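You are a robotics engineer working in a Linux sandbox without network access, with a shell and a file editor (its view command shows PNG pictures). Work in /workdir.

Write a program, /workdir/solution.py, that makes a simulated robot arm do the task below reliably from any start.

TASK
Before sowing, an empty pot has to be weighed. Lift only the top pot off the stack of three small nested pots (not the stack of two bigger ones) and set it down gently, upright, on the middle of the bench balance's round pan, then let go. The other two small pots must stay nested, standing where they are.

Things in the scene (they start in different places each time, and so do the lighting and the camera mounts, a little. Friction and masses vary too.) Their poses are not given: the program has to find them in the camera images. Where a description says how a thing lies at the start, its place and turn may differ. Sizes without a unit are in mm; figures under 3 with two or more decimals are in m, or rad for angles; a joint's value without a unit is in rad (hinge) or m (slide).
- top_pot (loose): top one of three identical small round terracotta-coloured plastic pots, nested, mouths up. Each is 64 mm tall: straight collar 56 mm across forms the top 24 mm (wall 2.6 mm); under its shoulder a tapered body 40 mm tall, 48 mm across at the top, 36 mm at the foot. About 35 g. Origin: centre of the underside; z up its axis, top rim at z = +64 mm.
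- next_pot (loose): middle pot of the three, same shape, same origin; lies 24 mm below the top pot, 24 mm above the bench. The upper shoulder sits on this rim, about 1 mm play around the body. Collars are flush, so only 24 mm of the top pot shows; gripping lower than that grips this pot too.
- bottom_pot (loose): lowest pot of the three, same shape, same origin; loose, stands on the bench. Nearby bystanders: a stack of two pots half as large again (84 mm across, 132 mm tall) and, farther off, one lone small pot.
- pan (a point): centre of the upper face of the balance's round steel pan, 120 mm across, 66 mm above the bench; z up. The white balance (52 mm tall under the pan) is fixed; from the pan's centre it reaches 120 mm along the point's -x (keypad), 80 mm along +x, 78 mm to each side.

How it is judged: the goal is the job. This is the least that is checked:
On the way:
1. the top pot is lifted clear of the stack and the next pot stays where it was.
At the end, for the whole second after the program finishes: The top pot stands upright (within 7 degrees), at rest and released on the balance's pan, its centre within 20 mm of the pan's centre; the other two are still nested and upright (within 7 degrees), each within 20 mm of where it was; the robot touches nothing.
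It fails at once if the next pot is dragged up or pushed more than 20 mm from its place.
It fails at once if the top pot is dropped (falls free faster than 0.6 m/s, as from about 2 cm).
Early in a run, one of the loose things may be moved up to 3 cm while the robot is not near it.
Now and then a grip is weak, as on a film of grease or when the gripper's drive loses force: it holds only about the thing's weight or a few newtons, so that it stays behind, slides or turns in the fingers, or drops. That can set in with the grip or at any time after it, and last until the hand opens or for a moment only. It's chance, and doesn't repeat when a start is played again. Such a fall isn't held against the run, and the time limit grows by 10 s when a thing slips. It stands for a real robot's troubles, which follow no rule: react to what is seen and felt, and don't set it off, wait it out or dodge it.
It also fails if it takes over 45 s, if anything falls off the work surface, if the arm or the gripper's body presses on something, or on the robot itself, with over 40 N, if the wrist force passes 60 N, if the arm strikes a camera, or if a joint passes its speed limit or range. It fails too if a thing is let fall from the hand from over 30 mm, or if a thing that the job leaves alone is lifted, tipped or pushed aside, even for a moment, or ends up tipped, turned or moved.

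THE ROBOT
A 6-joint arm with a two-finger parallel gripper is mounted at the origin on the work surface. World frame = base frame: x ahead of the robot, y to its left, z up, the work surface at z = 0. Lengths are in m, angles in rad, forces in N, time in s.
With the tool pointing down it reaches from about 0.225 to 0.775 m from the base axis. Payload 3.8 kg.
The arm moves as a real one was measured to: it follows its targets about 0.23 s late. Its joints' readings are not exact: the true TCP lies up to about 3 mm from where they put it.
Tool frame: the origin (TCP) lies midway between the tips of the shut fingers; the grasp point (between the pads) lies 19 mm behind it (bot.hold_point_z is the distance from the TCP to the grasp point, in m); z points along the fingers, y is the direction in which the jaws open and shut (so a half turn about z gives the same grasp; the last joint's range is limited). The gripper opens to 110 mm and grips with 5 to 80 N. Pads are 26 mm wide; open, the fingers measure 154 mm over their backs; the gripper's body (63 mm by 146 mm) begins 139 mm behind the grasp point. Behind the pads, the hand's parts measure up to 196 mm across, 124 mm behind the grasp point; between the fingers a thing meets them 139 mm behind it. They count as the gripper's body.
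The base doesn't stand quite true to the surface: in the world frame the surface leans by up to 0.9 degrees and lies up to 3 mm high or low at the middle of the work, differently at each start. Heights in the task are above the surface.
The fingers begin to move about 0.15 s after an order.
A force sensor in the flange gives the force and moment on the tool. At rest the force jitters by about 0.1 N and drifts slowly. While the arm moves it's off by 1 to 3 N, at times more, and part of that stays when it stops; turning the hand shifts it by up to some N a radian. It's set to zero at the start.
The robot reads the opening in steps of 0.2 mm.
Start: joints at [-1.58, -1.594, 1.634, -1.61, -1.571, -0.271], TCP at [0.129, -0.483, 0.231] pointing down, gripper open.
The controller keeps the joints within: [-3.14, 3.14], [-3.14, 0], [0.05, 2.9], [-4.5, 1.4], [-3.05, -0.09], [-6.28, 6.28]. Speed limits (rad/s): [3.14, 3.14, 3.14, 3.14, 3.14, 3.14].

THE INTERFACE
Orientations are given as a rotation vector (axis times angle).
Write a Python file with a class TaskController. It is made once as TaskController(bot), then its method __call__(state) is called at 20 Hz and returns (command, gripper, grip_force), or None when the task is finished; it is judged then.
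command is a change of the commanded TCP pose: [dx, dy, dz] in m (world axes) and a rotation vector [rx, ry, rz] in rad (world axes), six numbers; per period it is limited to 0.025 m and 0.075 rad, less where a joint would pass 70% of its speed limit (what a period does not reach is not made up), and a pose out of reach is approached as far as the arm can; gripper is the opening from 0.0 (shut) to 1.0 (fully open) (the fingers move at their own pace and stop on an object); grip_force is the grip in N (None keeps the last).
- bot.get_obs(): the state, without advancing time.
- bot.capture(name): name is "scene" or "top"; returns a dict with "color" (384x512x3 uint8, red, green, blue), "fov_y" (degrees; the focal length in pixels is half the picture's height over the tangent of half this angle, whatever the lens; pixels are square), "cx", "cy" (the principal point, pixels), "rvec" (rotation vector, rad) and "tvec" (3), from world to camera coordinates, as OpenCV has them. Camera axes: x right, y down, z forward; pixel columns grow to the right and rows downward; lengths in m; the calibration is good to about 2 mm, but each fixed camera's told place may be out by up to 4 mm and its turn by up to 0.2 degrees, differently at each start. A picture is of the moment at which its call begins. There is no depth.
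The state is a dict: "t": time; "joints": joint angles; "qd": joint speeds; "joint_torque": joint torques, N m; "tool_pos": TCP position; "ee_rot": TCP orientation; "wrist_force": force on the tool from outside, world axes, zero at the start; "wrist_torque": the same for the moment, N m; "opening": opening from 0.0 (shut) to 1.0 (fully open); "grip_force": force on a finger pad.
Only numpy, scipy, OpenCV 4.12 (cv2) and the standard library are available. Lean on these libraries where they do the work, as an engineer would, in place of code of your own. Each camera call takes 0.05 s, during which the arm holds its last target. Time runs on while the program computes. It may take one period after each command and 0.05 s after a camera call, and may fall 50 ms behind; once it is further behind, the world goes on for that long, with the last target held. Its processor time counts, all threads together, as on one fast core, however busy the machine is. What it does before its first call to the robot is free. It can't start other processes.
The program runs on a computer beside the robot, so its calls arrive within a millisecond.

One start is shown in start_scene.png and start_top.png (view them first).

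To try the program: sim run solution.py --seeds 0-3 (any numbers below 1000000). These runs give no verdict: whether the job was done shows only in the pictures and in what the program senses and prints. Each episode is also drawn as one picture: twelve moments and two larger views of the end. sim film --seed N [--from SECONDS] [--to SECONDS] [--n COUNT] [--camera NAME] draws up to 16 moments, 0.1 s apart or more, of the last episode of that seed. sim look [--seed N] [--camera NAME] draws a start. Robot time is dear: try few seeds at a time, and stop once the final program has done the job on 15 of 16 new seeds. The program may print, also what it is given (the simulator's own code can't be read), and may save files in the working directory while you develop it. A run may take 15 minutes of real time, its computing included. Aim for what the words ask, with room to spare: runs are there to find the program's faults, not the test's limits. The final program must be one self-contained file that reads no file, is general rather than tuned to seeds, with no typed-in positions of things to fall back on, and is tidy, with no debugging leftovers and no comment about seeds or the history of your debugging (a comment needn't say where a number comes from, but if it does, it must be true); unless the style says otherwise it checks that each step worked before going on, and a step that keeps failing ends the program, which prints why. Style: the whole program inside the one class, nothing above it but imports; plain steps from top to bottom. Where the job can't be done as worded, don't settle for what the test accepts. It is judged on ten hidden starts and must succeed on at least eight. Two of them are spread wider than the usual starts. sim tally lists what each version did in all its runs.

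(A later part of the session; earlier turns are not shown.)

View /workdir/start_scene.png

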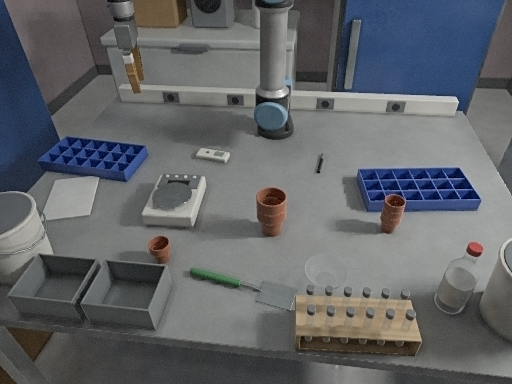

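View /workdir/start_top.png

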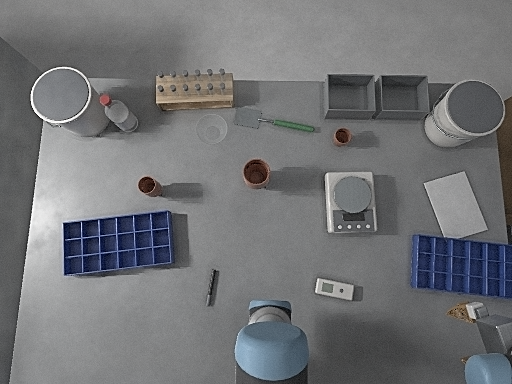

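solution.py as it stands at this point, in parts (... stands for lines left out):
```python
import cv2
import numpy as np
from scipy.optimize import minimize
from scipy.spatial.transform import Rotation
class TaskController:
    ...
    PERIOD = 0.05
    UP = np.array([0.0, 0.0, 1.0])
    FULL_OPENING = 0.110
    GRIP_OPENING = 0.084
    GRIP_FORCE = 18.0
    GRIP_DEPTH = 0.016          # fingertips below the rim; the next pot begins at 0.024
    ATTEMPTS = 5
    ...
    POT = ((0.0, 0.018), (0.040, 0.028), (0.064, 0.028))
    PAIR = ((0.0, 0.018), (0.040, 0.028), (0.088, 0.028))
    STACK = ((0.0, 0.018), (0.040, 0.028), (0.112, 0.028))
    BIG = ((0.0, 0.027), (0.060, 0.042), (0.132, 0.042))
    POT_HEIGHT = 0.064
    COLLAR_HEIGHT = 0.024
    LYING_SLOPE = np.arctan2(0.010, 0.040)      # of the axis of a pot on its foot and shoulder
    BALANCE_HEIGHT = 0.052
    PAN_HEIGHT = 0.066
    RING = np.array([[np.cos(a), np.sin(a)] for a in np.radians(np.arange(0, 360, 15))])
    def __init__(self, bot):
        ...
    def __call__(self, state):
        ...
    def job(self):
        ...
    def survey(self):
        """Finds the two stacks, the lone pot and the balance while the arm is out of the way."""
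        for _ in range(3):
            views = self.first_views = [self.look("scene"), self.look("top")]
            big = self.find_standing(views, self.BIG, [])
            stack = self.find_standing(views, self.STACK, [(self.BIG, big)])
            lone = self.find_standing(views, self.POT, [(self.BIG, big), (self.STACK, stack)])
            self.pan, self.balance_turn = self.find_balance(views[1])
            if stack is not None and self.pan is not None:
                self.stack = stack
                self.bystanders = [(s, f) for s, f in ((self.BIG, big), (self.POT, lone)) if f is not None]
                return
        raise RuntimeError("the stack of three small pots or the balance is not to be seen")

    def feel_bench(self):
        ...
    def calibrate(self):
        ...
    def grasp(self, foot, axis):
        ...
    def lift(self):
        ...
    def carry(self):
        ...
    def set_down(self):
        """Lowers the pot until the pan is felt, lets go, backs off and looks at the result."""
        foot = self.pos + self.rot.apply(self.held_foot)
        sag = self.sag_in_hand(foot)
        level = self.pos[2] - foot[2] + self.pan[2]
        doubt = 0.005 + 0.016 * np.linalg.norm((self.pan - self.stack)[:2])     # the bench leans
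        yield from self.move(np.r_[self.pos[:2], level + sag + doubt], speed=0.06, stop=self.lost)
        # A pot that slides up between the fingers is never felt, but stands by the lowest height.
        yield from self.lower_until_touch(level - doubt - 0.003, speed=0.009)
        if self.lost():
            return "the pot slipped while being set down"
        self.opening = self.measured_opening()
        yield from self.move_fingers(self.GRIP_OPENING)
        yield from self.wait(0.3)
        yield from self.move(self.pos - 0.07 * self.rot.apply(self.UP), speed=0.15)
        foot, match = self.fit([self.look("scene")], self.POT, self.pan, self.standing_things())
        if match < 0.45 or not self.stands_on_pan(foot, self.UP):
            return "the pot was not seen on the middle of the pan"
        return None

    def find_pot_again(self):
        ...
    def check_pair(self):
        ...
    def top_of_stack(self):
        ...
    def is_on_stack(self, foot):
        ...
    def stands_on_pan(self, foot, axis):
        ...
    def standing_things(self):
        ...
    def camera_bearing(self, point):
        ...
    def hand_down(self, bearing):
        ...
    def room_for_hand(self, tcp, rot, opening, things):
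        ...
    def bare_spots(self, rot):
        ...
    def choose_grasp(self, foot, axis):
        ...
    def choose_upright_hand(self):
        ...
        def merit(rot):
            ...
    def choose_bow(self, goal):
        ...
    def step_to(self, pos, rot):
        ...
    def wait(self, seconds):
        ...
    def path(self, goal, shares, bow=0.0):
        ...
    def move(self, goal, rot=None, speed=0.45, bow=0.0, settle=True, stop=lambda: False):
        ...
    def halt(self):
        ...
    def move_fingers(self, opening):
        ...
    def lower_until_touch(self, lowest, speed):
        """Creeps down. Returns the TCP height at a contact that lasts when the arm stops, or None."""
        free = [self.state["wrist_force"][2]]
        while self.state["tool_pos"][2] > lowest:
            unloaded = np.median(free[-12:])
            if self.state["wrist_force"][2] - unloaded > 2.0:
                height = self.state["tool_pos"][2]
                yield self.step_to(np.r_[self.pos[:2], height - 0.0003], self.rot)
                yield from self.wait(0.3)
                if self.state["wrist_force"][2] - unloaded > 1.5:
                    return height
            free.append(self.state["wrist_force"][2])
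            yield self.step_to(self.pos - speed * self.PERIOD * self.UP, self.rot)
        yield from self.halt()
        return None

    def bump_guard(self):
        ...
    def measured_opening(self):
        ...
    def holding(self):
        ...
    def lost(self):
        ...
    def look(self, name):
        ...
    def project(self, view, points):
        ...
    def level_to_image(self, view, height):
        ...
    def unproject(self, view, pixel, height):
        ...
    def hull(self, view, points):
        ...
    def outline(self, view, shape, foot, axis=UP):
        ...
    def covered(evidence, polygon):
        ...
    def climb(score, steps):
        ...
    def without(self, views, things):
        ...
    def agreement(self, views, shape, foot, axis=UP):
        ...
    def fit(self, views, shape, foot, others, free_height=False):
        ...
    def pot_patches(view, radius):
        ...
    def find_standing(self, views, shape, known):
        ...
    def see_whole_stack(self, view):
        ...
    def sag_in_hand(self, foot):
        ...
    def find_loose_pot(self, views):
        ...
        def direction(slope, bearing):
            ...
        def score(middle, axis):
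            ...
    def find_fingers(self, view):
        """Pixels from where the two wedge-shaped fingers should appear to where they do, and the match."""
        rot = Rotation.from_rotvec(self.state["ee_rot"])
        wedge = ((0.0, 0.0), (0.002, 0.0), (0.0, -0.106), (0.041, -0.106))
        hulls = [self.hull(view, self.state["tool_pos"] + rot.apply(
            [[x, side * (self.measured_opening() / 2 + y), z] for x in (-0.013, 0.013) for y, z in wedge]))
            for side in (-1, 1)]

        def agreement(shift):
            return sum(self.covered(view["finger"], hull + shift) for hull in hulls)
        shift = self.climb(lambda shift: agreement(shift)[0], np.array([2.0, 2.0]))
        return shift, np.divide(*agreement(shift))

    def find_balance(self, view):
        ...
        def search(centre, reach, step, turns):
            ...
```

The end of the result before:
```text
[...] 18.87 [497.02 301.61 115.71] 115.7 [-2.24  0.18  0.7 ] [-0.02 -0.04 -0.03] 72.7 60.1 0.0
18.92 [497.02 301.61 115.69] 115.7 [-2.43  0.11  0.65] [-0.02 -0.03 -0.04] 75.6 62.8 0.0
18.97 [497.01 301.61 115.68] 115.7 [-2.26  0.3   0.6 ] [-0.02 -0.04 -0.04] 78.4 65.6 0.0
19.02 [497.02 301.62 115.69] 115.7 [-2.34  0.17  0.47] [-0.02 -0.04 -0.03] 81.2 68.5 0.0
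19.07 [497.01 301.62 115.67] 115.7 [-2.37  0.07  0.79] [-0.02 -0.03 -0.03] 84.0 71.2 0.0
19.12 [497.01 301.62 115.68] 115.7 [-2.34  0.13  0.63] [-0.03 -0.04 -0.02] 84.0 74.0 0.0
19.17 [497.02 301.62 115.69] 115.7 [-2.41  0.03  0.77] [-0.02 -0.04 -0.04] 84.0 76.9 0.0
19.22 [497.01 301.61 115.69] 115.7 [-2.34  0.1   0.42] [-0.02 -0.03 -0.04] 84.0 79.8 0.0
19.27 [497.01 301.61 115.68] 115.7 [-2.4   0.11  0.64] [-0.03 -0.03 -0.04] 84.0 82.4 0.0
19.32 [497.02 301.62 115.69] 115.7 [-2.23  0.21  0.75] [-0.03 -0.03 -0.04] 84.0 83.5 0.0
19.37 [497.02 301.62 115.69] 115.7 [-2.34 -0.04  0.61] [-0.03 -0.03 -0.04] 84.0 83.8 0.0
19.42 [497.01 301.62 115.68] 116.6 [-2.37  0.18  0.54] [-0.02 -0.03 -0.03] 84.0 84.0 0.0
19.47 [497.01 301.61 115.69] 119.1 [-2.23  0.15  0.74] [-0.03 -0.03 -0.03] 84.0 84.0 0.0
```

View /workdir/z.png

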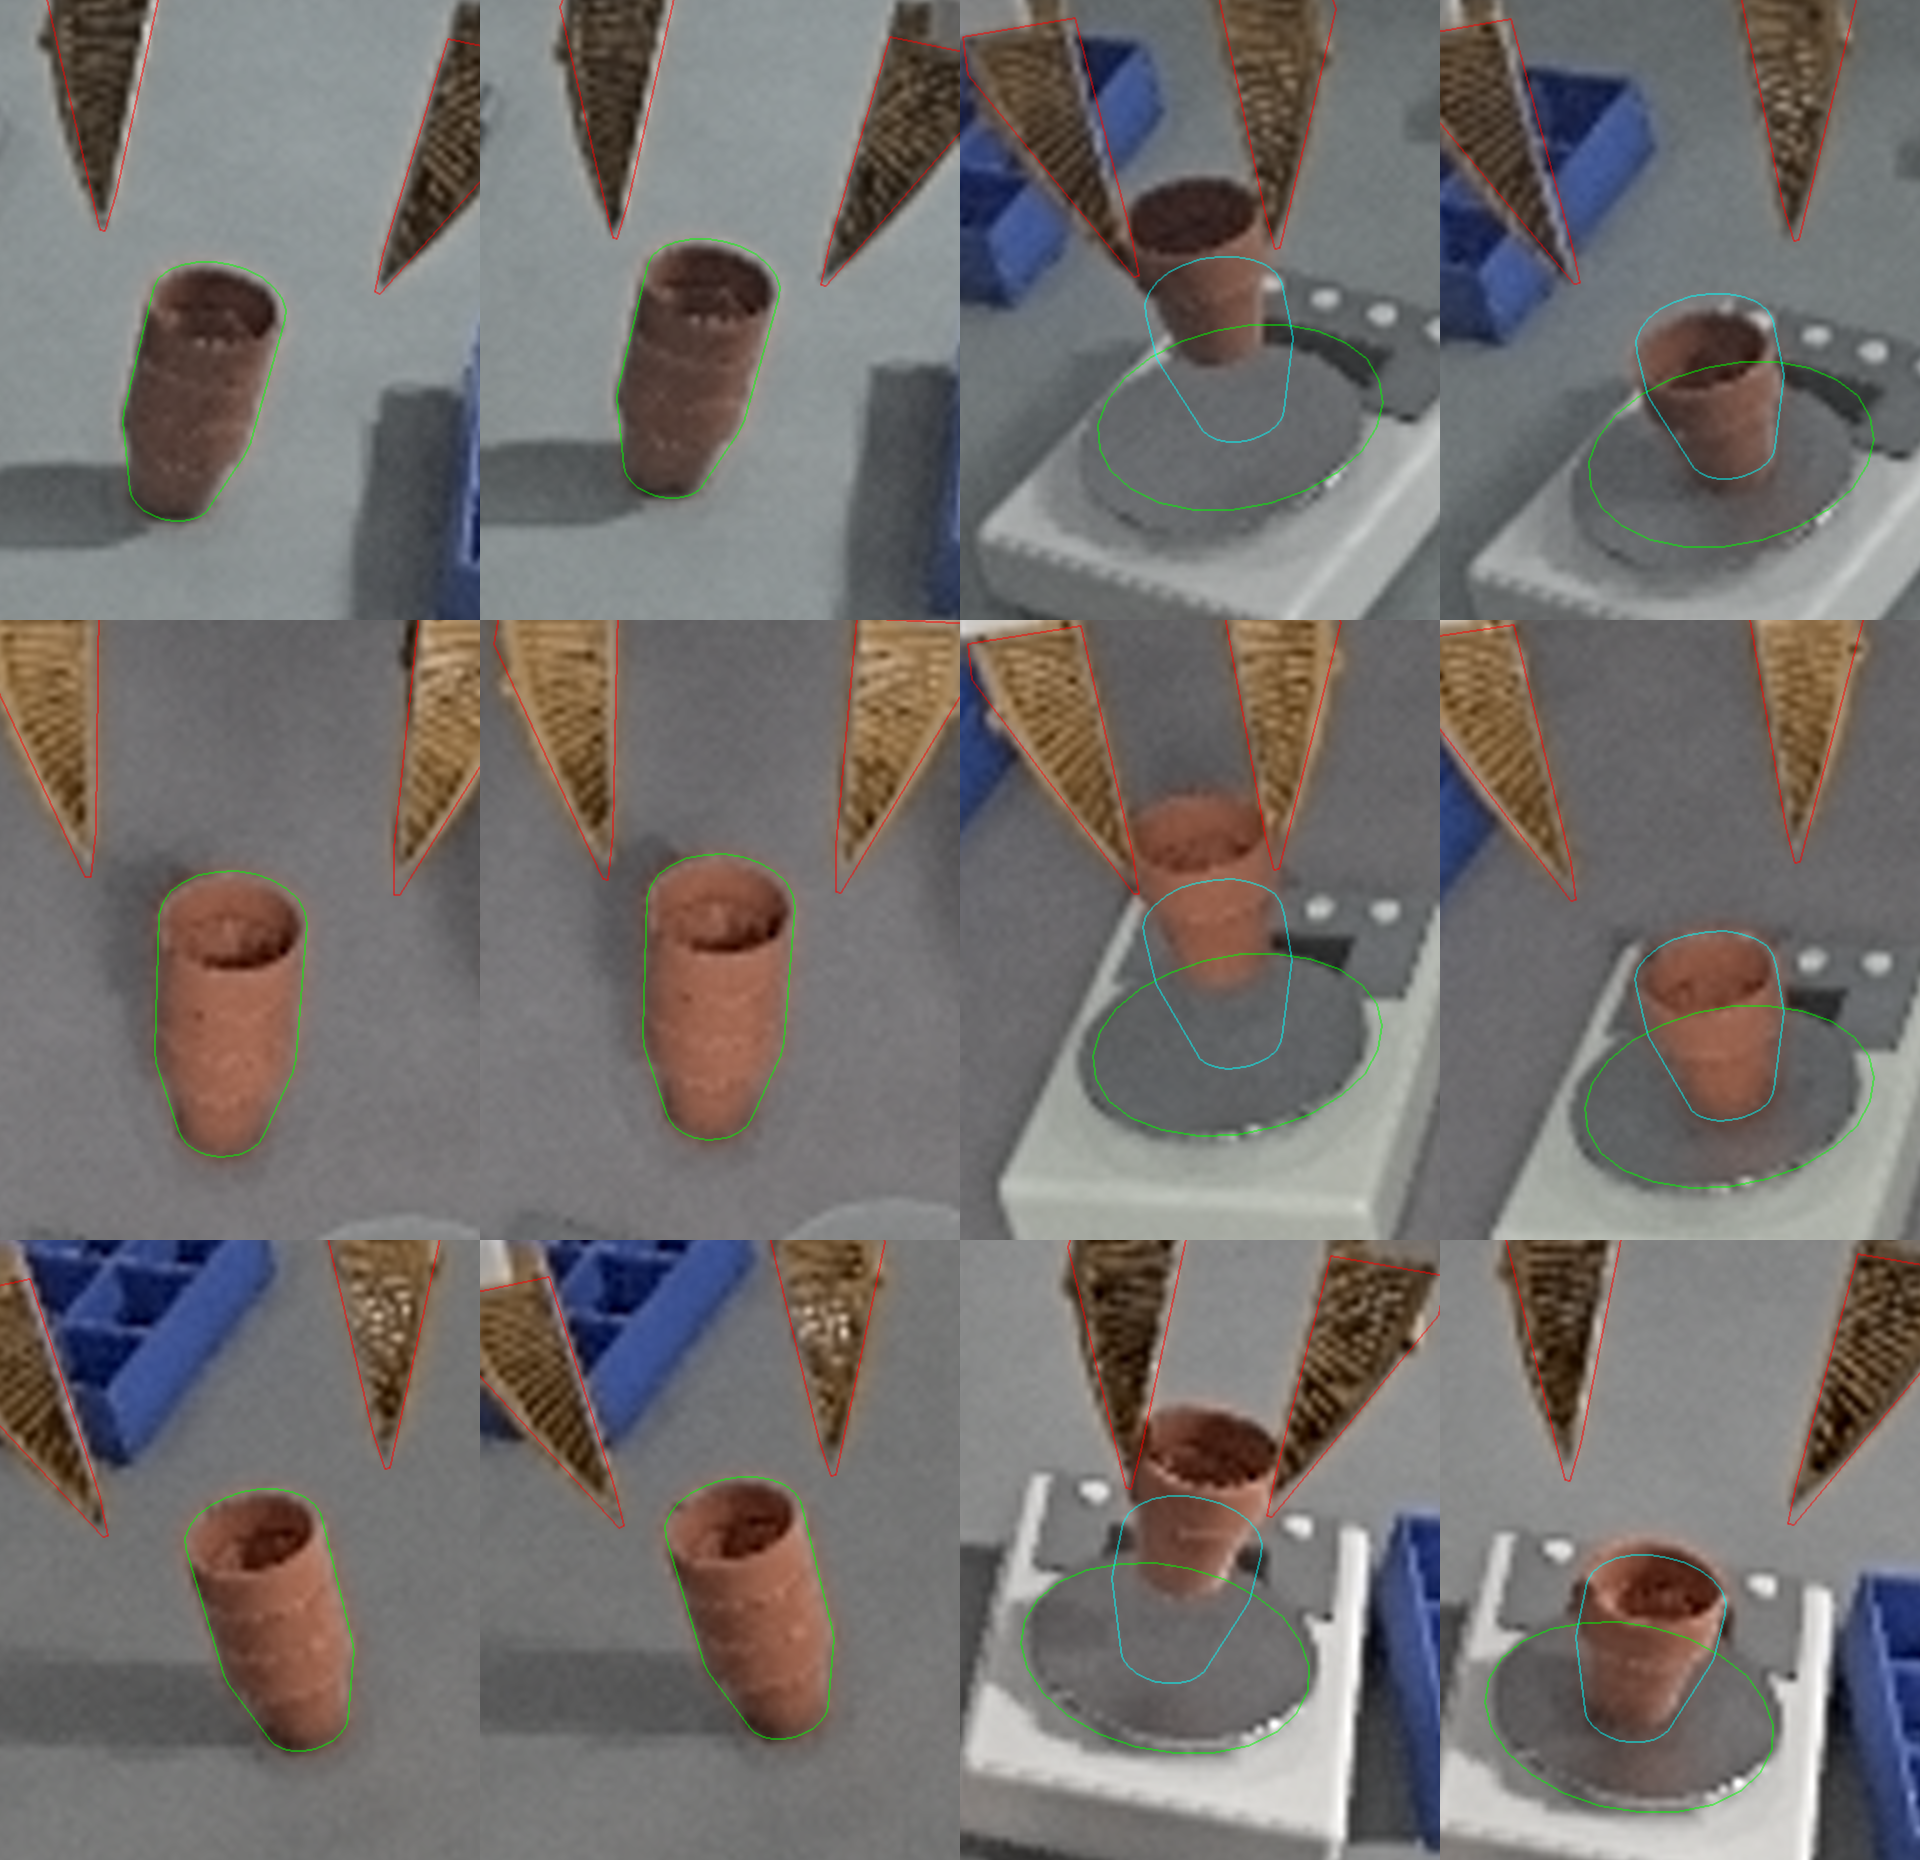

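```bash
cd /workdir; cat solution.py hooks.txt > dev.py; cat >> dev.py <<'E'
def job(s):
    s.survey()
    p=np.array([.50,.1,.17]);b=s.camera_bearing(p)
    p=np.array([.42,-.05,.16]);b=s.camera_bearing(p)
    for t in(0,.6,1.2,np.pi/2):
        yield from s.move(p,s.hand_down(b+t));yield from s.wait(.2)
        for _ in range(3): s.look('scene');yield np.zeros(6)
TaskController.job=job
E
sim run dev.py --seeds 1
```

```text
seed 1: ran (7.85 s, 0.05 s of it while the program computed)
  peaks (forces smoothed over 0.04 s; joint_speed as a share of its limit): {'wrist_N': 1.09, 'joint_speed': 0.34}
  printed:
    log 205_2974
seed 1 drawn, picture: /workdir/pics/film_9_1.png
1 run
```

```bash
cd /workdir; cp ex/205_2974.pkl ex/fing.pkl; cat > c4.py <<'E'
import pickle,cv2,numpy as np,sys
from solution import TaskController as T
from scipy.spatial.transform import Rotation
from scipy.optimize import minimize
np.set_printoptions(precision=2,suppress=True,linewidth=200)
class B:
    def capture(s,n): return s.r
d=pickle.load(open('ex/fing.pkl','rb'));b=B();c=T(b);V=[]
for i in range(4):
    S=d['shots'][2+3*i:5+3*i];b.r=dict(S[0][1],color=np.mean([s[1]['color'] for s in S],0));V.append((c.look('scene'),S[0][2],b.r['color']))
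def hulls(v,st,w):
    rot=Rotation.from_rotvec(st['ee_rot'])
    return [c.hull(v,st['tool_pos']+rot.apply([[x*q,side*(st['opening']*.055+y),z] for x in(-1,1) for q,y,z in w])) for side in(-1,1)]
def W(x): x=np.array(x)*.001;return ((x[0],0,0),(x[0],x[1],0),(x[2],0,-x[3]),(x[2],x[4],-x[3]),(x[2],x[5],-.08))
f=lambda x:-sum(c.covered(v['finger'],h+x[:2])[0] for v,st,_ in V for h in hulls(v,st,W(x[2:])))
r=minimize(f,[0,2,13,2,13,106,41,32],method='Powell');print(r.x,r.fun)
t=[]
for v,st,col in V:
    c.state=st;print(c.find_fingers(v))
    k=10;im=cv2.resize(col[...,::-1].astype(np.uint8),None,fx=k,fy=k,interpolation=cv2.INTER_CUBIC)
    for h in hulls(v,st,W(r.x[2:])): cv2.polylines(im,[np.round((h+r.x[:2]+.5)*k-.5).astype(np.int32)],True,(0,0,255))
    t.append(cv2.getRectSubPix(im,(900,700),tuple(np.round(c.project(v,st['tool_pos'])*k+[0,-130]))))
cv2.imwrite('z.png',np.vstack([np.hstack(t[:2]),np.hstack(t[2:])]))
E
python3 c4.py
```

View /workdir/z.png

```text
[  0.5    1.45  12.3    1.28   9.55 106.09  38.76  39.5 ] -1869.5481206697573
(array([0.36, 2.44]), np.float64(0.8453322361018056))
(array([0.66, 1.28]), np.float64(0.8078412877214002))
(array([0.28, 1.45]), np.float64(0.7026207299353676))
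(array([0.8 , 7.54]), np.float64(0.02934064857385754))
```

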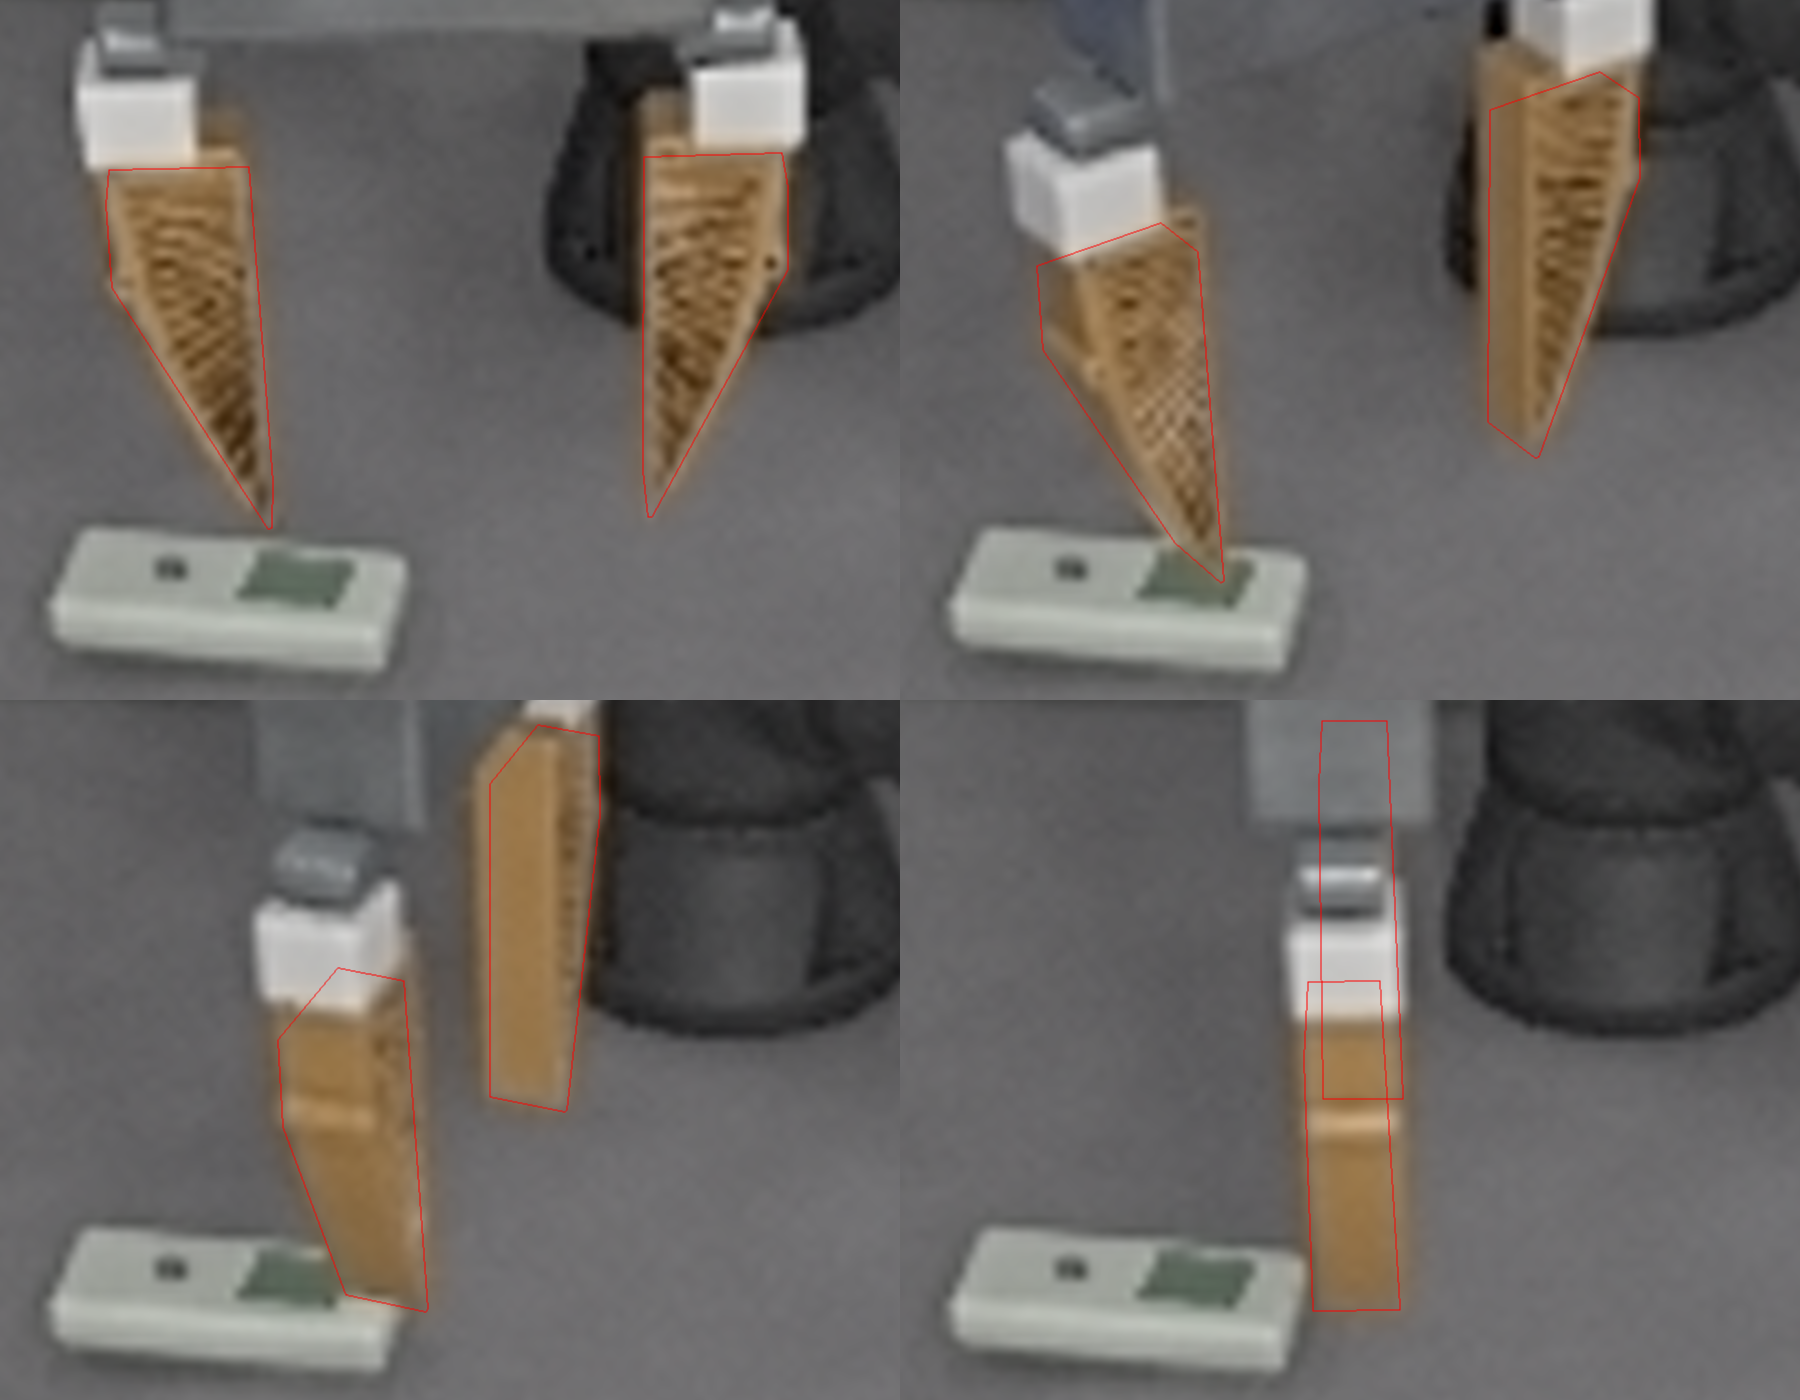

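```bash
cd /workdir; cat >> c4.py <<'E'
print('---')
def H(v,st,x):
    t,L,T_,B_,zb=np.array(x)*.001
    rot=Rotation.from_rotvec(st['ee_rot']);fr=np.sign(rot.apply([1,0,0])@(v['place']-st['tool_pos']))*.013
    w=[(fr,0,0),(-fr,0,0),(fr,t,0),(fr,0,-L),(fr,T_,-L),(fr,B_,-zb)]
    return [c.hull(v,st['tool_pos']+rot.apply([[q,side*(st['opening']*.055+y),z] for q,y,z in w])) for side in(-1,1)]
v,st,_=V[0]
r=minimize(lambda x:-sum(c.covered(v['finger'],h+[.5,1.4])[0] for h in H(v,st,[x[0],x[1],x[2],x[3],84])),[3,112,40,38],method='Powell');print(r.x,r.fun)
x=[*r.x,84];t=[]
def ff(v,st): return c.climb(lambda s:sum(c.covered(v['finger'],h+s)[0] for h in H(v,st,x)),np.array([2.,2]))
print(ff(v,st))
for name in('482_3033','675_3164'):
    d=pickle.load(open(f'ex/{name}.pkl','rb'));print(d['v']['shift'])
    for n,b.r,st in d['shots'][2:]:
        v=c.look(n);s=ff(v,st);print(s)
        k=7;im=cv2.resize(b.r['color'][...,::-1],None,fx=k,fy=k,interpolation=cv2.INTER_CUBIC)
        for h in H(v,st,x): cv2.polylines(im,[np.round((h+s+.5)*k-.5).astype(np.int32)],True,(0,0,255))
        t.append(cv2.getRectSubPix(im,(620,480),tuple(np.round(c.project(v,st['tool_pos'])*k+[0,-110]))))
cv2.imwrite('z.png',np.vstack([np.hstack([t[0],t[1],t[3]]),np.hstack([t[5],t[6],t[8]])]))
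E
python3 c4.py
```

View /workdir/z.png

```text
[  0.5    1.45  12.3    1.28   9.55 106.09  38.76  39.5 ] -1869.5481206697573
(array([0.36, 2.44]), np.float64(0.8453322361018056))
(array([0.66, 1.28]), np.float64(0.8078412877214002))
(array([0.28, 1.45]), np.float64(0.7026207299353676))
(array([0.8 , 7.54]), np.float64(0.02934064857385754))
---
[  5.53 120.69  37.4   39.33] -636.9663461970347
[0.41 1.2 ]
{'scene': array([ 1.17, -1.4 ]), 'top': array([-0.97, -3.46])}
[ 1.76 -3.38]
[ 1.67 -3.47]
[ 0.2  -3.87]
[ 0.18 -3.71]
[ 0.18 -3.71]
{'scene': array([1.59, 2.78]), 'top': array([-1.03, -5.06])}
[1.18 0.82]
[1.23 0.74]
[ 1.68 -0.77]
[ 1.65 -0.48]
[ 1.65 -0.48]
```

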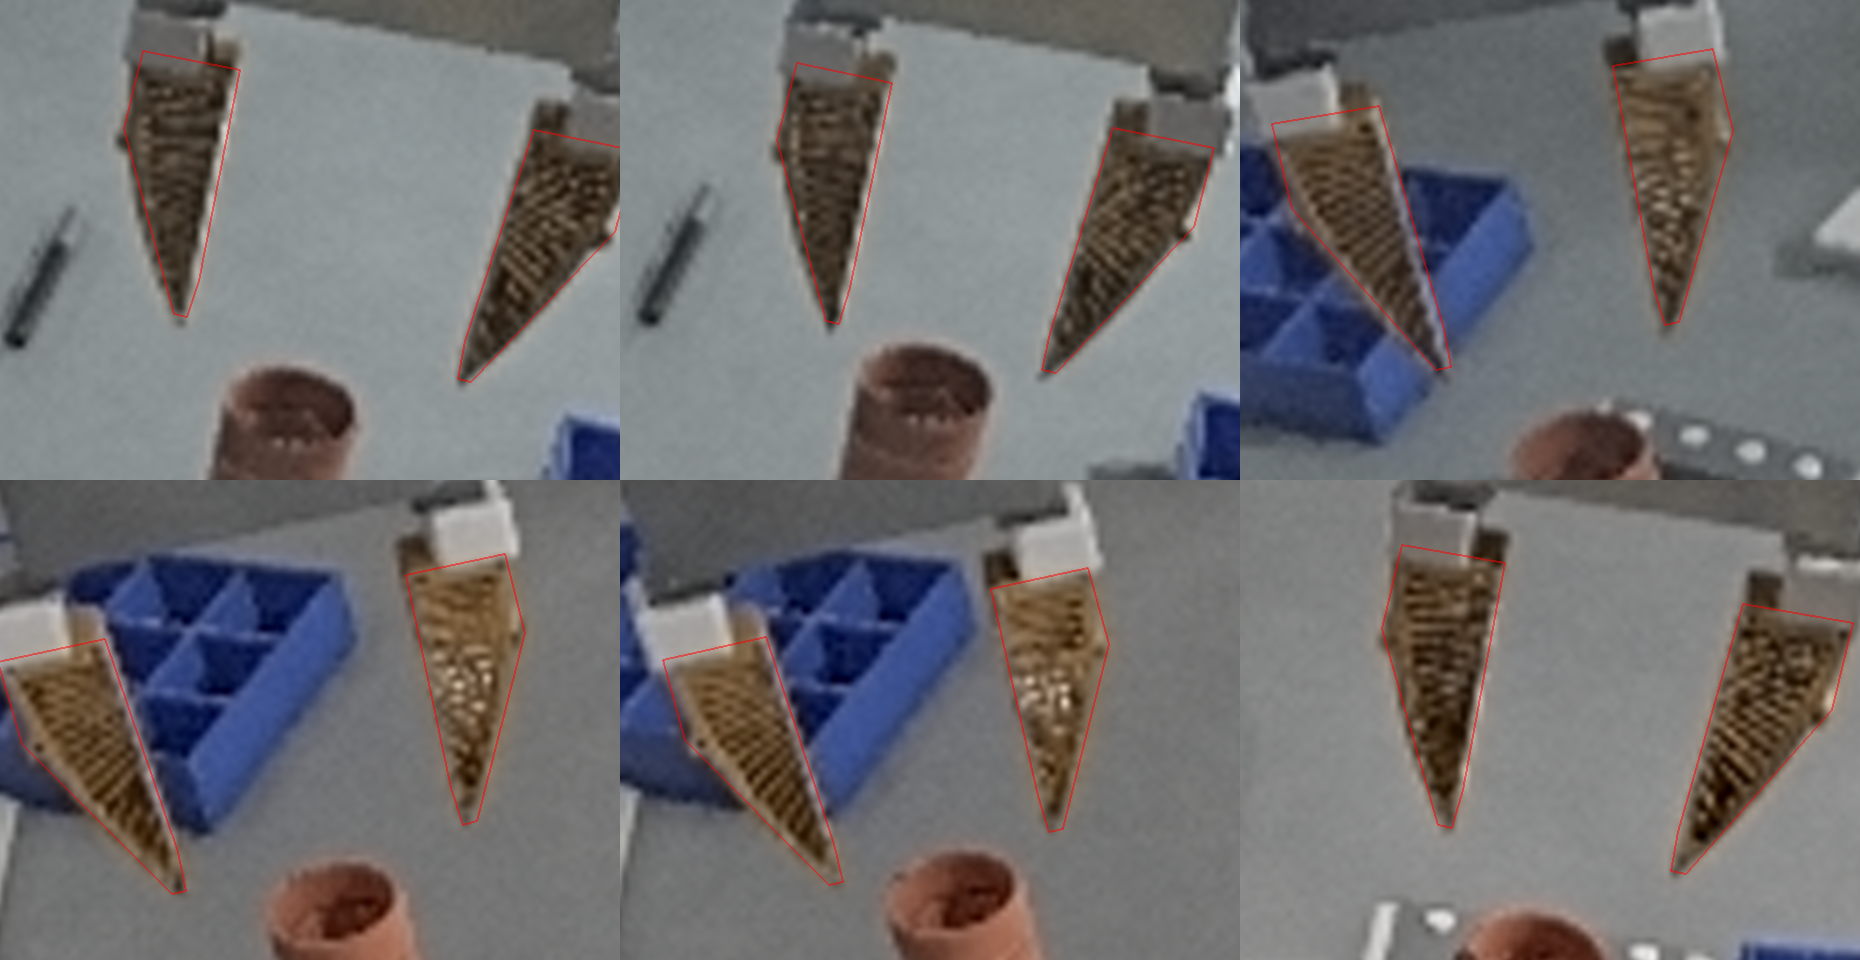

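```bash
cd /workdir; python3 - <<'E'
s=open('solution.py').read()
def rep(a,b):
    global s
    assert s.count(a)==1,a
    s=s.replace(a,b)
rep('''        wedge = ((0.0, 0.0), (0.002, 0.0), (0.0, -0.106), (0.041, -0.106))
        hulls = [self.hull(view, self.state["tool_pos"] + rot.apply(
            [[x, side * (self.measured_opening() / 2 + y), z] for x in (-0.013, 0.013) for y, z in wedge]))
            for side in (-1, 1)]
''','''        front = np.copysign(0.013, rot.apply([1, 0, 0]) @ (view["place"] - self.state["tool_pos"]))
        hulls = [self.hull(view, self.state["tool_pos"] + rot.apply(
            [[front, side * (self.measured_opening() / 2 + y), -back] for y, back in self.FINGER]))
            for side in (-1, 1)]
''')
rep('''    RING =''','''    # The flank of a finger, as (outward from the pad, back from the tip).
    FINGER = ((0.0, 0.0), (0.0045, 0.0), (0.039, 0.084), (0.037, 0.119), (0.0, 0.119))
    RING =''')
rep('''        sag = self.sag_in_hand(foot)
''','''        sag = self.sag_in_hand(foot)
''')
rep('''        yield from self.lower_until_touch(level - doubt - 0.003, speed=0.009)
        if self.lost():
            return "the pot slipped while being set down"
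''','''        touch = yield from self.lower_until_touch(level - doubt - 0.003, speed=0.008)
        if self.lost():
            return "the pot slipped while being set down"
        pan = self.pan if touch is None else self.pan + np.clip(touch - level - sag, -doubt, doubt) * self.UP
''')
rep('''        foot, match = self.fit([self.look("scene")], self.POT, self.pan, self.standing_things())
''','''        foot, match = self.fit([self.look("scene")], self.POT, pan, self.standing_things())
''')
rep("height - 0.0003","height - 0.0001")
rep("if stack is not None and self.pan is not None:","if big is not None and stack is not None and self.pan is not None:")
rep('"the stack of three small pots or the balance is not to be seen"','"the two stacks and the balance are not all to be seen"')
open('solution.py','w').write(s)
E
cat > meas.py <<'E'
# pot against the pan's own edge in the last scene picture: independent of camera errors
import pickle,cv2,numpy as np,sys,glob,os
from solution import TaskController as T
from scipy.ndimage import map_coordinates as mc
np.set_printoptions(precision=1,suppress=True,linewidth=200)
class B:
    def capture(s,n): return s.r
tiles=[]
for name in sys.argv[1:]:
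    d=pickle.load(open(f'ex/{name}.pkl','rb'));b=B();c=T(b);c.__dict__.update(d['v'])
    b.r=d['shots'][0][1];v0=c.look('scene');g=cv2.GaussianBlur(v0['colour'].mean(2),(0,0),.6)
    a=np.linspace(0,2*np.pi,90,endpoint=False);R=np.c_[np.cos(a),np.sin(a),0*a]
    def sc(o):
        i,e=[mc(g,c.project(v0,c.pan+o+R*r).T[::-1],order=1) for r in(.057,.063)];return np.sqrt(np.abs(e-i)).mean()
    o=max((np.array([x,y,0])*.001 for x in range(-20,21) for y in range(-14,15)),key=sc)
    b.r=[s for s in d['shots'] if s[0]=='scene'][-1][1];v=c.look('scene')
    f,m=c.fit([v],c.POT,c.pan,c.standing_things());L=d['log']
    print(name,'pot-pan mm',(f-c.pan-o)[:2]*1e3,'match %.2f'%m,'pan seen-assumed',o[:2]*1e3,'t %.1f'%L[-1]['t'],'top shift',c.shift['top'])
    k=5;im=cv2.resize(b.r['color'][...,::-1],None,fx=k,fy=k,interpolation=cv2.INTER_CUBIC)
    def dr(o,col): cv2.polylines(im,[np.round((o+.5)*k-.5).astype(np.int32)],True,col)
    dr(c.project(v,c.pan+o+R*.06),(0,255,0));dr(c.outline(v,c.POT,f),(255,255,0));dr(c.outline(v,c.PAIR,c.stack),(255,255,0))
    tiles.append(np.hstack([cv2.getRectSubPix(im,(w,260),tuple(np.round(c.project(v,p)*k))) for w,p in((280,c.pan+[0,0,.02]),(180,c.stack+[0,0,.045]))]))
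tiles+=[tiles[0]*0]*(-len(tiles)%4)
cv2.imwrite('z.png',np.vstack([np.hstack(tiles[i:i+4]) for i in range(0,len(tiles),4)]))
E
cat solution.py hooks.txt > dev.py; sim run dev.py --seeds 3-8 | tee o.txt; python3 meas.py $(awk '$1=="log"{print $2}' o.txt)
```

View /workdir/z.png

```text
seed 3: ran (20.0 s)
  peaks (forces smoothed over 0.04 s; joint_speed as a share of its limit): {'wrist_N': 20.85, 'joint_speed': 0.31}
  printed:
    5.5 lower_until_touch -0.006140353567843038 
    6.2 feel_bench None -0.006140353567843038
        find_fingers (array([ 0.267 , -0.2889]), np.float64(0.8927611156577445)) 
        see_whole_stack True [ 0.4365 -0.0814 -0.0061]
    7.3 calibrate None ({'scene': array([ 0.267 , -0.2889]), 'top': array([ 0.5729, -0.6016])}, array([ 0.4365, -0.0814, -0.0061]), array([ 0.4869, -0.3098,  0.0599]))
        see_whole_stack True [ 0.4359 -0.0814 -0.0061]
    10.3 grasp None (0.05237592760180995, 17.99998295073692)
    11.9 lift None 
        choose_bow (np.float64(0.0), 0.15) 
    13.6 carry None 
        sag_in_hand 0.0 
    16.6 lower_until_touch 0.10801712772717328 
        fit 0.064 [ 1.4591 -0.1072  0.    ] 0.74
    18.6 set_down None 
        fit 0.088 [-1.1106 -0.0767  0.    ] 0.78
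    Done: the pot stands on the pan.
    log 609_3232
seed 4: ran (21.86 s, 0.06 s of it while the program computed)
  peaks (forces smoothed over 0.04 s; joint_speed as a share of its limit): {'wrist_N': 18.09, 'joint_speed': 0.57}
  printed:
    4.8 lower_until_touch 0.004388360726023045 
    5.5 feel_bench None 0.004388360726023045
        find_fingers (array([ 0.02  , -1.7161]), np.float64(0.8948089505502033)) 
        see_whole_stack True [ 0.5406 -0.1796  0.0044]
    6.6 calibrate None ({'scene': array([ 0.02  , -1.7161]), 'top': array([0.6007, 1.3354])}, array([ 0.5406, -0.1796,  0.0044]), array([0.5706, 0.2981, 0.0704]))
        see_whole_stack True [ 0.5398 -0.1795  0.0044]
    9.7 grasp None (0.0528179185520362, 17.99951289607634)
    11.3 lift None 
        choose_bow (np.float64(0.25), np.float64(0.13782886556936466)) 
    14.9 carry None 
        sag_in_hand 0.0 
    18.4 lower_until_touch 0.11700307722508224 
        fit 0.064 [-3.2043  4.127   0.    ] 0.8
    20.5 set_down None 
        fit 0.088 [-0.0873 -0.3599  0.    ] 0.72
    Done: the pot stands on the pan.
    log 253_2770
seed 5: ran (23.1 s, 0.05 s of it while the program computed)
  peaks (forces smoothed over 0.04 s; joint_speed as a share of its limit): {'wrist_N': 21.06, 'joint_speed': 0.29}
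  printed:
    6.6 lower_until_touch 0.0037762580559432754 
    7.3 feel_bench None 0.0037762580559432754
        find_fingers (array([ 0.3412, -0.7601]), np.float64(0.8666629653020292)) 
        see_whole_stack True [0.4233 0.3855 0.0038]
    8.4 calibrate None ({'scene': array([ 0.3412, -0.7601]), 'top': array([-1.1733, -0.1145])}, array([0.4233, 0.3855, 0.0038]), array([ 0.504 , -0.0097,  0.0698]))
        see_whole_stack True [0.4236 0.3854 0.0038]
    11.5 grasp None (0.05325990950226244, 18.000087225227617)
    13.1 lift None 
        choose_bow (np.float64(0.0), 0.15) 
    15.6 carry None 
        sag_in_hand 0.001 
    19.6 lower_until_touch 0.11219609524598421 
        fit 0.064 [ 0.1302 -0.6183  0.    ] 0.76
    21.7 set_down None 
        fit 0.088 [-0.9122  0.7896  0.    ] 0.73
    Done: the pot stands on the pan.
    log 620_3050
seed 6: ran (20.35 s, 0.05 s of it while the program computed)
  peaks (forces smoothed over 0.04 s; joint_speed as a share of its limit): {'wrist_N': 23.42, 'joint_speed': 0.3}
  printed:
    5.5 lower_until_touch 0.004401471478139431 
    6.2 feel_bench None 0.004401471478139431
        find_fingers (array([ 0.7056, -1.5784]), np.float64(0.6395625259957732)) 
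        see_whole_stack True [0.4586 0.212  0.0044]
    7.3 calibrate None ({'scene': array([ 0.7056, -1.5784]), 'top': array([-1.0402,  2.7864])}, array([0.4586, 0.212 , 0.0044]), array([0.6054, 0.0047, 0.0704]))
        see_whole_stack True [0.4586 0.212  0.0044]
    10.3 grasp None (0.053480904977375565, 18.000316503457725)
    11.9 lift None 
        choose_bow (np.float64(0.0), 0.15) 
    13.7 carry None 
        sag_in_hand 0.0 
    16.9 lower_until_touch 0.11653811180369233 
        fit 0.064 [-0.879  -1.4045  0.    ] 0.76
    18.9 set_down None 
        fit 0.088 [-0.5959  0.0376  0.    ] 0.82
    Done: the pot stands on the pan.
    log 303_2993
seed 7: ran (24.3 s, 0.05 s of it while the program computed)
  peaks (forces smoothed over 0.04 s; joint_speed as a share of its limit): {'wrist_N': 21.21, 'joint_speed': 0.29}
  printed:
    6.0 lower_until_touch 0.0030505788076563116 
    6.7 feel_bench None 0.0030505788076563116
        find_fingers (array([ 1.7633, -2.6088]), np.float64(0.6200514910999917)) 
        see_whole_stack True [0.4789 0.3657 0.0031]
    7.9 calibrate None ({'scene': array([ 1.7633, -2.6088]), 'top': array([-0.6291,  1.624 ])}, array([0.4789, 0.3657, 0.0031]), array([ 0.5447, -0.2654,  0.0691]))
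        see_whole_stack True [0.4789 0.3657 0.0031]
    10.9 grasp None (0.05370190045248869, 18.091154483672653)
    12.6 lift None 
        choose_bow (np.float64(0.2), 0.15) 
    16.4 carry None 
        sag_in_hand 0.0 
    20.9 lower_until_touch 0.10965810321993921 
        fit 0.064 [ 2.9447 -2.2571  0.    ] 0.74
    22.9 set_down None 
        fit 0.088 [0.7813 0.2267 0.    ] 0.81
    Done: the pot stands on the pan.
    log 540_3083
seed 8: ran (20.0 s)
  peaks (forces smoothed over 0.04 s; joint_speed as a share of its limit): {'wrist_N': 21.29, 'joint_speed': 0.49}
  printed:
    5.0 lower_until_touch 0.0008894516841102713 
    5.7 feel_bench None 0.0008894516841102713
        find_fingers (array([-0.1138,  0.4348]), np.float64(0.8799291551825569)) 
        see_whole_stack True [ 0.4156 -0.2332  0.0009]
    6.8 calibrate None ({'scene': array([-0.1138,  0.4348]), 'top': array([0.9432, 0.1799])}, array([ 0.4156, -0.2332,  0.0009]), array([ 0.5873, -0.0029,  0.0669]))
        see_whole_stack True [ 0.4156 -0.2332  0.0009]
    9.9 grasp None (0.05325990950226244, 17.99993604014162)
    11.5 lift None 
        choose_bow (np.float64(0.0), 0.15) 
    13.4 carry None 
        sag_in_hand 0.0 
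    16.6 lower_until_touch 0.11394873387884227 
        fit 0.064 [1.6161 2.0517 0.    ] 0.8
    18.6 set_down None 
        fit 0.088 [0. 0. 0.] 0.73
    Done: the pot stands on the pan.
    log 606_2674
seed 3 drawn, picture: /workdir/pics/film_15_3.png
seed 4 drawn, picture: /workdir/pics/film_15_4.png
seed 5 drawn, picture: /workdir/pics/film_15_5.png
seed 6 drawn, picture: /workdir/pics/film_15_6.png
seed 7 drawn, picture: /workdir/pics/film_15_7.png
seed 8 drawn, picture: /workdir/pics/film_15_8.png
6 run
609_3232 pot-pan mm [-4.7  3.7] match 0.74 pan seen-assumed [ 6. -4.] t 18.6 top shift [ 0.6 -0.6]
253_2770 pot-pan mm [-3.8  5.9] match 0.79 pan seen-assumed [ 2. -2.] t 20.5 top shift [0.6 1.3]
620_3050 pot-pan mm [-1.2 -1.5] match 0.73 pan seen-assumed [10.  2.] t 21.7 top shift [-1.2 -0.1]
303_2993 pot-pan mm [-4.  -1.8] match 0.80 pan seen-assumed [6. 1.] t 18.9 top shift [-1.   2.8]
540_3083 pot-pan mm [1.1 7.2] match 0.73 pan seen-assumed [10. -6.] t 22.9 top shift [-0.6  1.6]
606_2674 pot-pan mm [-2.9  7.1] match 0.80 pan seen-assumed [ 6. -5.] t 18.6 top shift [0.9 0.2]
```

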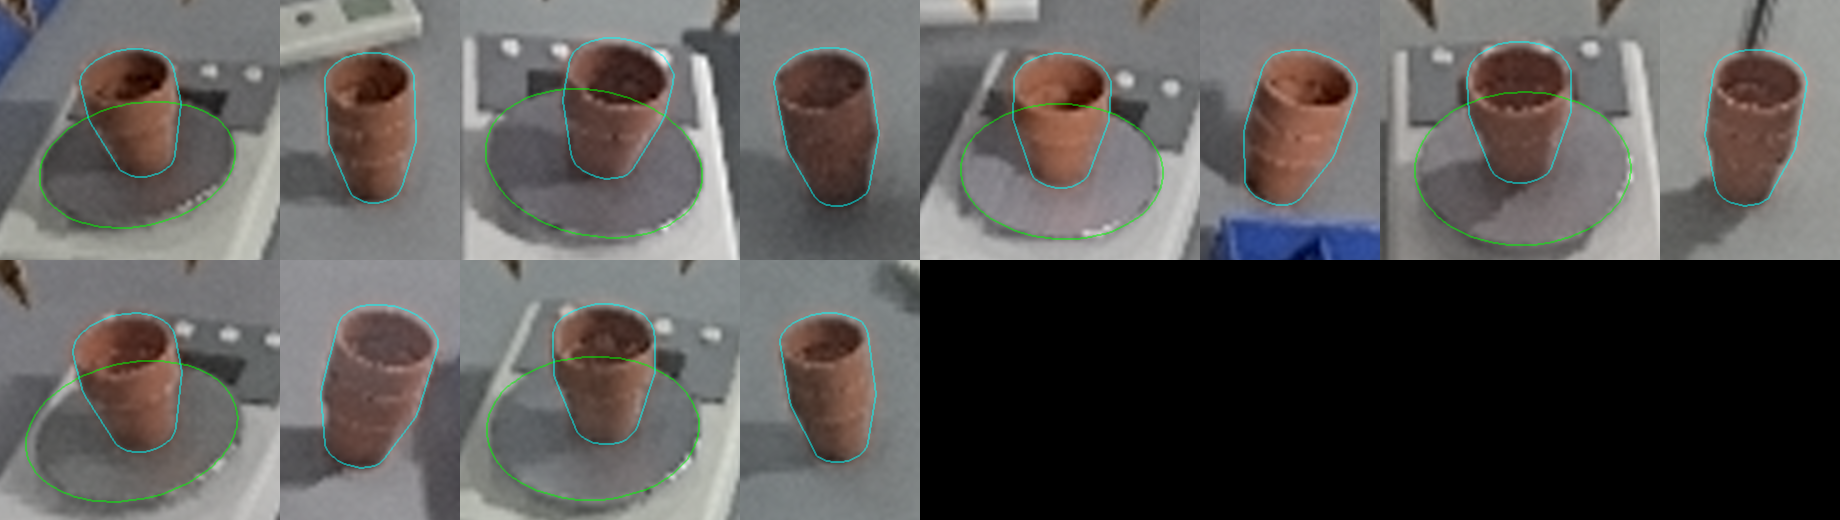

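```bash
cd /workdir; sed -i 's/speed=0.014/speed=0.012/' solution.py; cat > mk.sh <<'E'
# usage: mk.sh step delay  -> dev.py that opens the fingers briefly that long after the step begins
cat solution.py hooks.txt > dev.py
cat >> dev.py <<F
def meddle(s,r):
    t=[t for n,t in s.ev if n=='$1']
    if t and $2<=s.state['t']-t[0]<$2+${3:-0.35}: return r[0],0.06/0.11,r[2]
    return r
TaskController.meddle=meddle
F
E
sh mk.sh carry 0.9; sim run dev.py --seeds 4-6 | tee o.txt
```

```text
seed 4: ran (33.6 s)
  peaks (forces smoothed over 0.04 s; joint_speed as a share of its limit): {'wrist_N': 14.09, 'joint_speed': 0.57}
  printed:
    4.8 lower_until_touch 0.004515332299972908 
    5.5 feel_bench None 0.004515332299972908
        find_fingers (array([ 0.0271, -1.6644]), np.float64(0.903670989274356)) 
        see_whole_stack True [ 0.54   -0.1799  0.0045]
    6.7 calibrate None ({'scene': array([ 0.0271, -1.6644]), 'top': array([0.5559, 1.1275])}, array([ 0.54  , -0.1799,  0.0045]), array([0.5698, 0.2979, 0.0705]))
        see_whole_stack True [ 0.5398 -0.1799  0.0045]
    9.7 grasp None (0.0528179185520362, 18.000071523783845)
    11.3 lift None 
        choose_bow (np.float64(0.25), np.float64(0.1375166506939114)) 
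    12.9 carry the pot slipped while being carried 
    At 12.9 s the pot slipped while being carried.
        fit 0.088 [0.1844 0.053  0.    ] 0.73
        find_loose_pot (array([ 0.3792, -0.0279,  0.0177]), array([-0.8357,  0.4927,  0.2425])) 
        fit 0.088 [0.0097 0.1881 0.    ] 0.73
        find_loose_pot (array([ 0.3793, -0.0283,  0.0195]), array([-0.8252,  0.5101,  0.2425])) 
    15.8 find_pot_again (array([ 0.3793, -0.0283,  0.0195]), array([-0.8252,  0.5101,  0.2425])) 
    21.1 grasp None (0.05414389140271493, 18.000025230117558)
    23.2 lift None 
    26.6 carry None 
        sag_in_hand 0.0 
    30.2 lower_until_touch 0.11617423921947545 
        fit 0.064 [ 0.9666 -1.3875  0.    ] 0.79
    32.2 set_down None 
        fit 0.088 [ 0.125 -1.75   0.   ] 0.35
    Giving up: the pot is on the pan, but the other two are not seen where they stood.
    log 253_2770
seed 5: ran (35.8 s, 0.05 s of it while the program computed)
  peaks (forces smoothed over 0.04 s; joint_speed as a share of its limit): {'wrist_N': 15.8, 'joint_speed': 0.56}
  printed:
    6.8 lower_until_touch 0.00396332255357491 
    7.5 feel_bench None 0.00396332255357491
        find_fingers (array([ 0.2987, -0.8261]), np.float64(0.8638137997217189)) 
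        see_whole_stack True [0.4239 0.3855 0.004 ]
    8.6 calibrate None ({'scene': array([ 0.2987, -0.8261]), 'top': array([-1.1317, -0.3569])}, array([0.4239, 0.3855, 0.004 ]), array([ 0.5031, -0.0096,  0.07  ]))
        see_whole_stack True [0.4239 0.3855 0.004 ]
    11.7 grasp None (0.053038914027149324, 8.915245130806397)
    13.2 lift None 
        choose_bow (np.float64(0.0), 0.15) 
    14.9 carry the pot slipped while being carried 
    At 14.9 s the pot slipped while being carried.
        fit 0.088 [-1.2637  0.9072  0.    ] 0.77
        find_loose_pot (array([0.5221, 0.18  , 0.0144]), array([ 0.5154, -0.8219,  0.2425])) 
        fit 0.088 [0. 0. 0.] 0.77
        find_loose_pot (array([0.5202, 0.1797, 0.0134]), array([ 0.5379, -0.8074,  0.2425])) 
    17.8 find_pot_again (array([0.5202, 0.1797, 0.0134]), array([ 0.5379, -0.8074,  0.2425])) 
    22.9 grasp None (0.05458588235294118, 6.047757330876764)
    25.2 lift None 
    28.5 carry None 
        sag_in_hand 0.003 
    32.4 lower_until_touch 0.11549093065786113 
        fit 0.064 [1.0474 0.9619 0.    ] 0.74
    34.4 set_down None 
        fit 0.088 [1.0179 0.0713 0.    ] 0.72
    Done: the pot stands on the pan.
    log 620_3050
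seed 6: ran (18.55 s)
  peaks (forces smoothed over 0.04 s; joint_speed as a share of its limit): {'wrist_N': 18.31, 'joint_speed': 0.3}
  printed:
    5.5 lower_until_touch 0.004532606126195986 
    6.2 feel_bench None 0.004532606126195986
        find_fingers (array([ 0.5967, -1.7837]), np.float64(0.6137157412475718)) 
        see_whole_stack True [0.459  0.2124 0.0045]
    7.5 calibrate None ({'scene': array([ 0.5967, -1.7837]), 'top': array([-0.8789,  2.9457])}, array([0.459 , 0.2124, 0.0045]), array([0.6059, 0.0052, 0.0705]))
        see_whole_stack True [0.4597 0.2123 0.0045]
    10.6 grasp None (0.05325990950226244, 18.04853647132404)
    12.2 lift None 
        choose_bow (np.float64(0.0), 0.15) 
    13.7 carry the pot slipped while being carried 
    At 13.7 s the pot slipped while being carried.
        fit 0.088 [-0.9996 -0.1154  0.    ] 0.85
        find_loose_pot (array([0.6948, 0.2936, 0.0183]), array([0.2839, 0.9277, 0.2425])) 
        fit 0.088 [0. 0. 0.] 0.85
        find_loose_pot (array([0.6951, 0.2933, 0.0191]), array([0.2852, 0.9273, 0.2425])) 
    17.1 find_pot_again (array([0.6951, 0.2933, 0.0191]), array([0.2852, 0.9273, 0.2425])) 
    Giving up: there is no room for the fingers beside the pot.
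    log 303_2993
seed 4 drawn, picture: /workdir/pics/film_18_4.png
seed 5 drawn, picture: /workdir/pics/film_18_5.png
seed 6 drawn, picture: /workdir/pics/film_18_6.png
3 run
```

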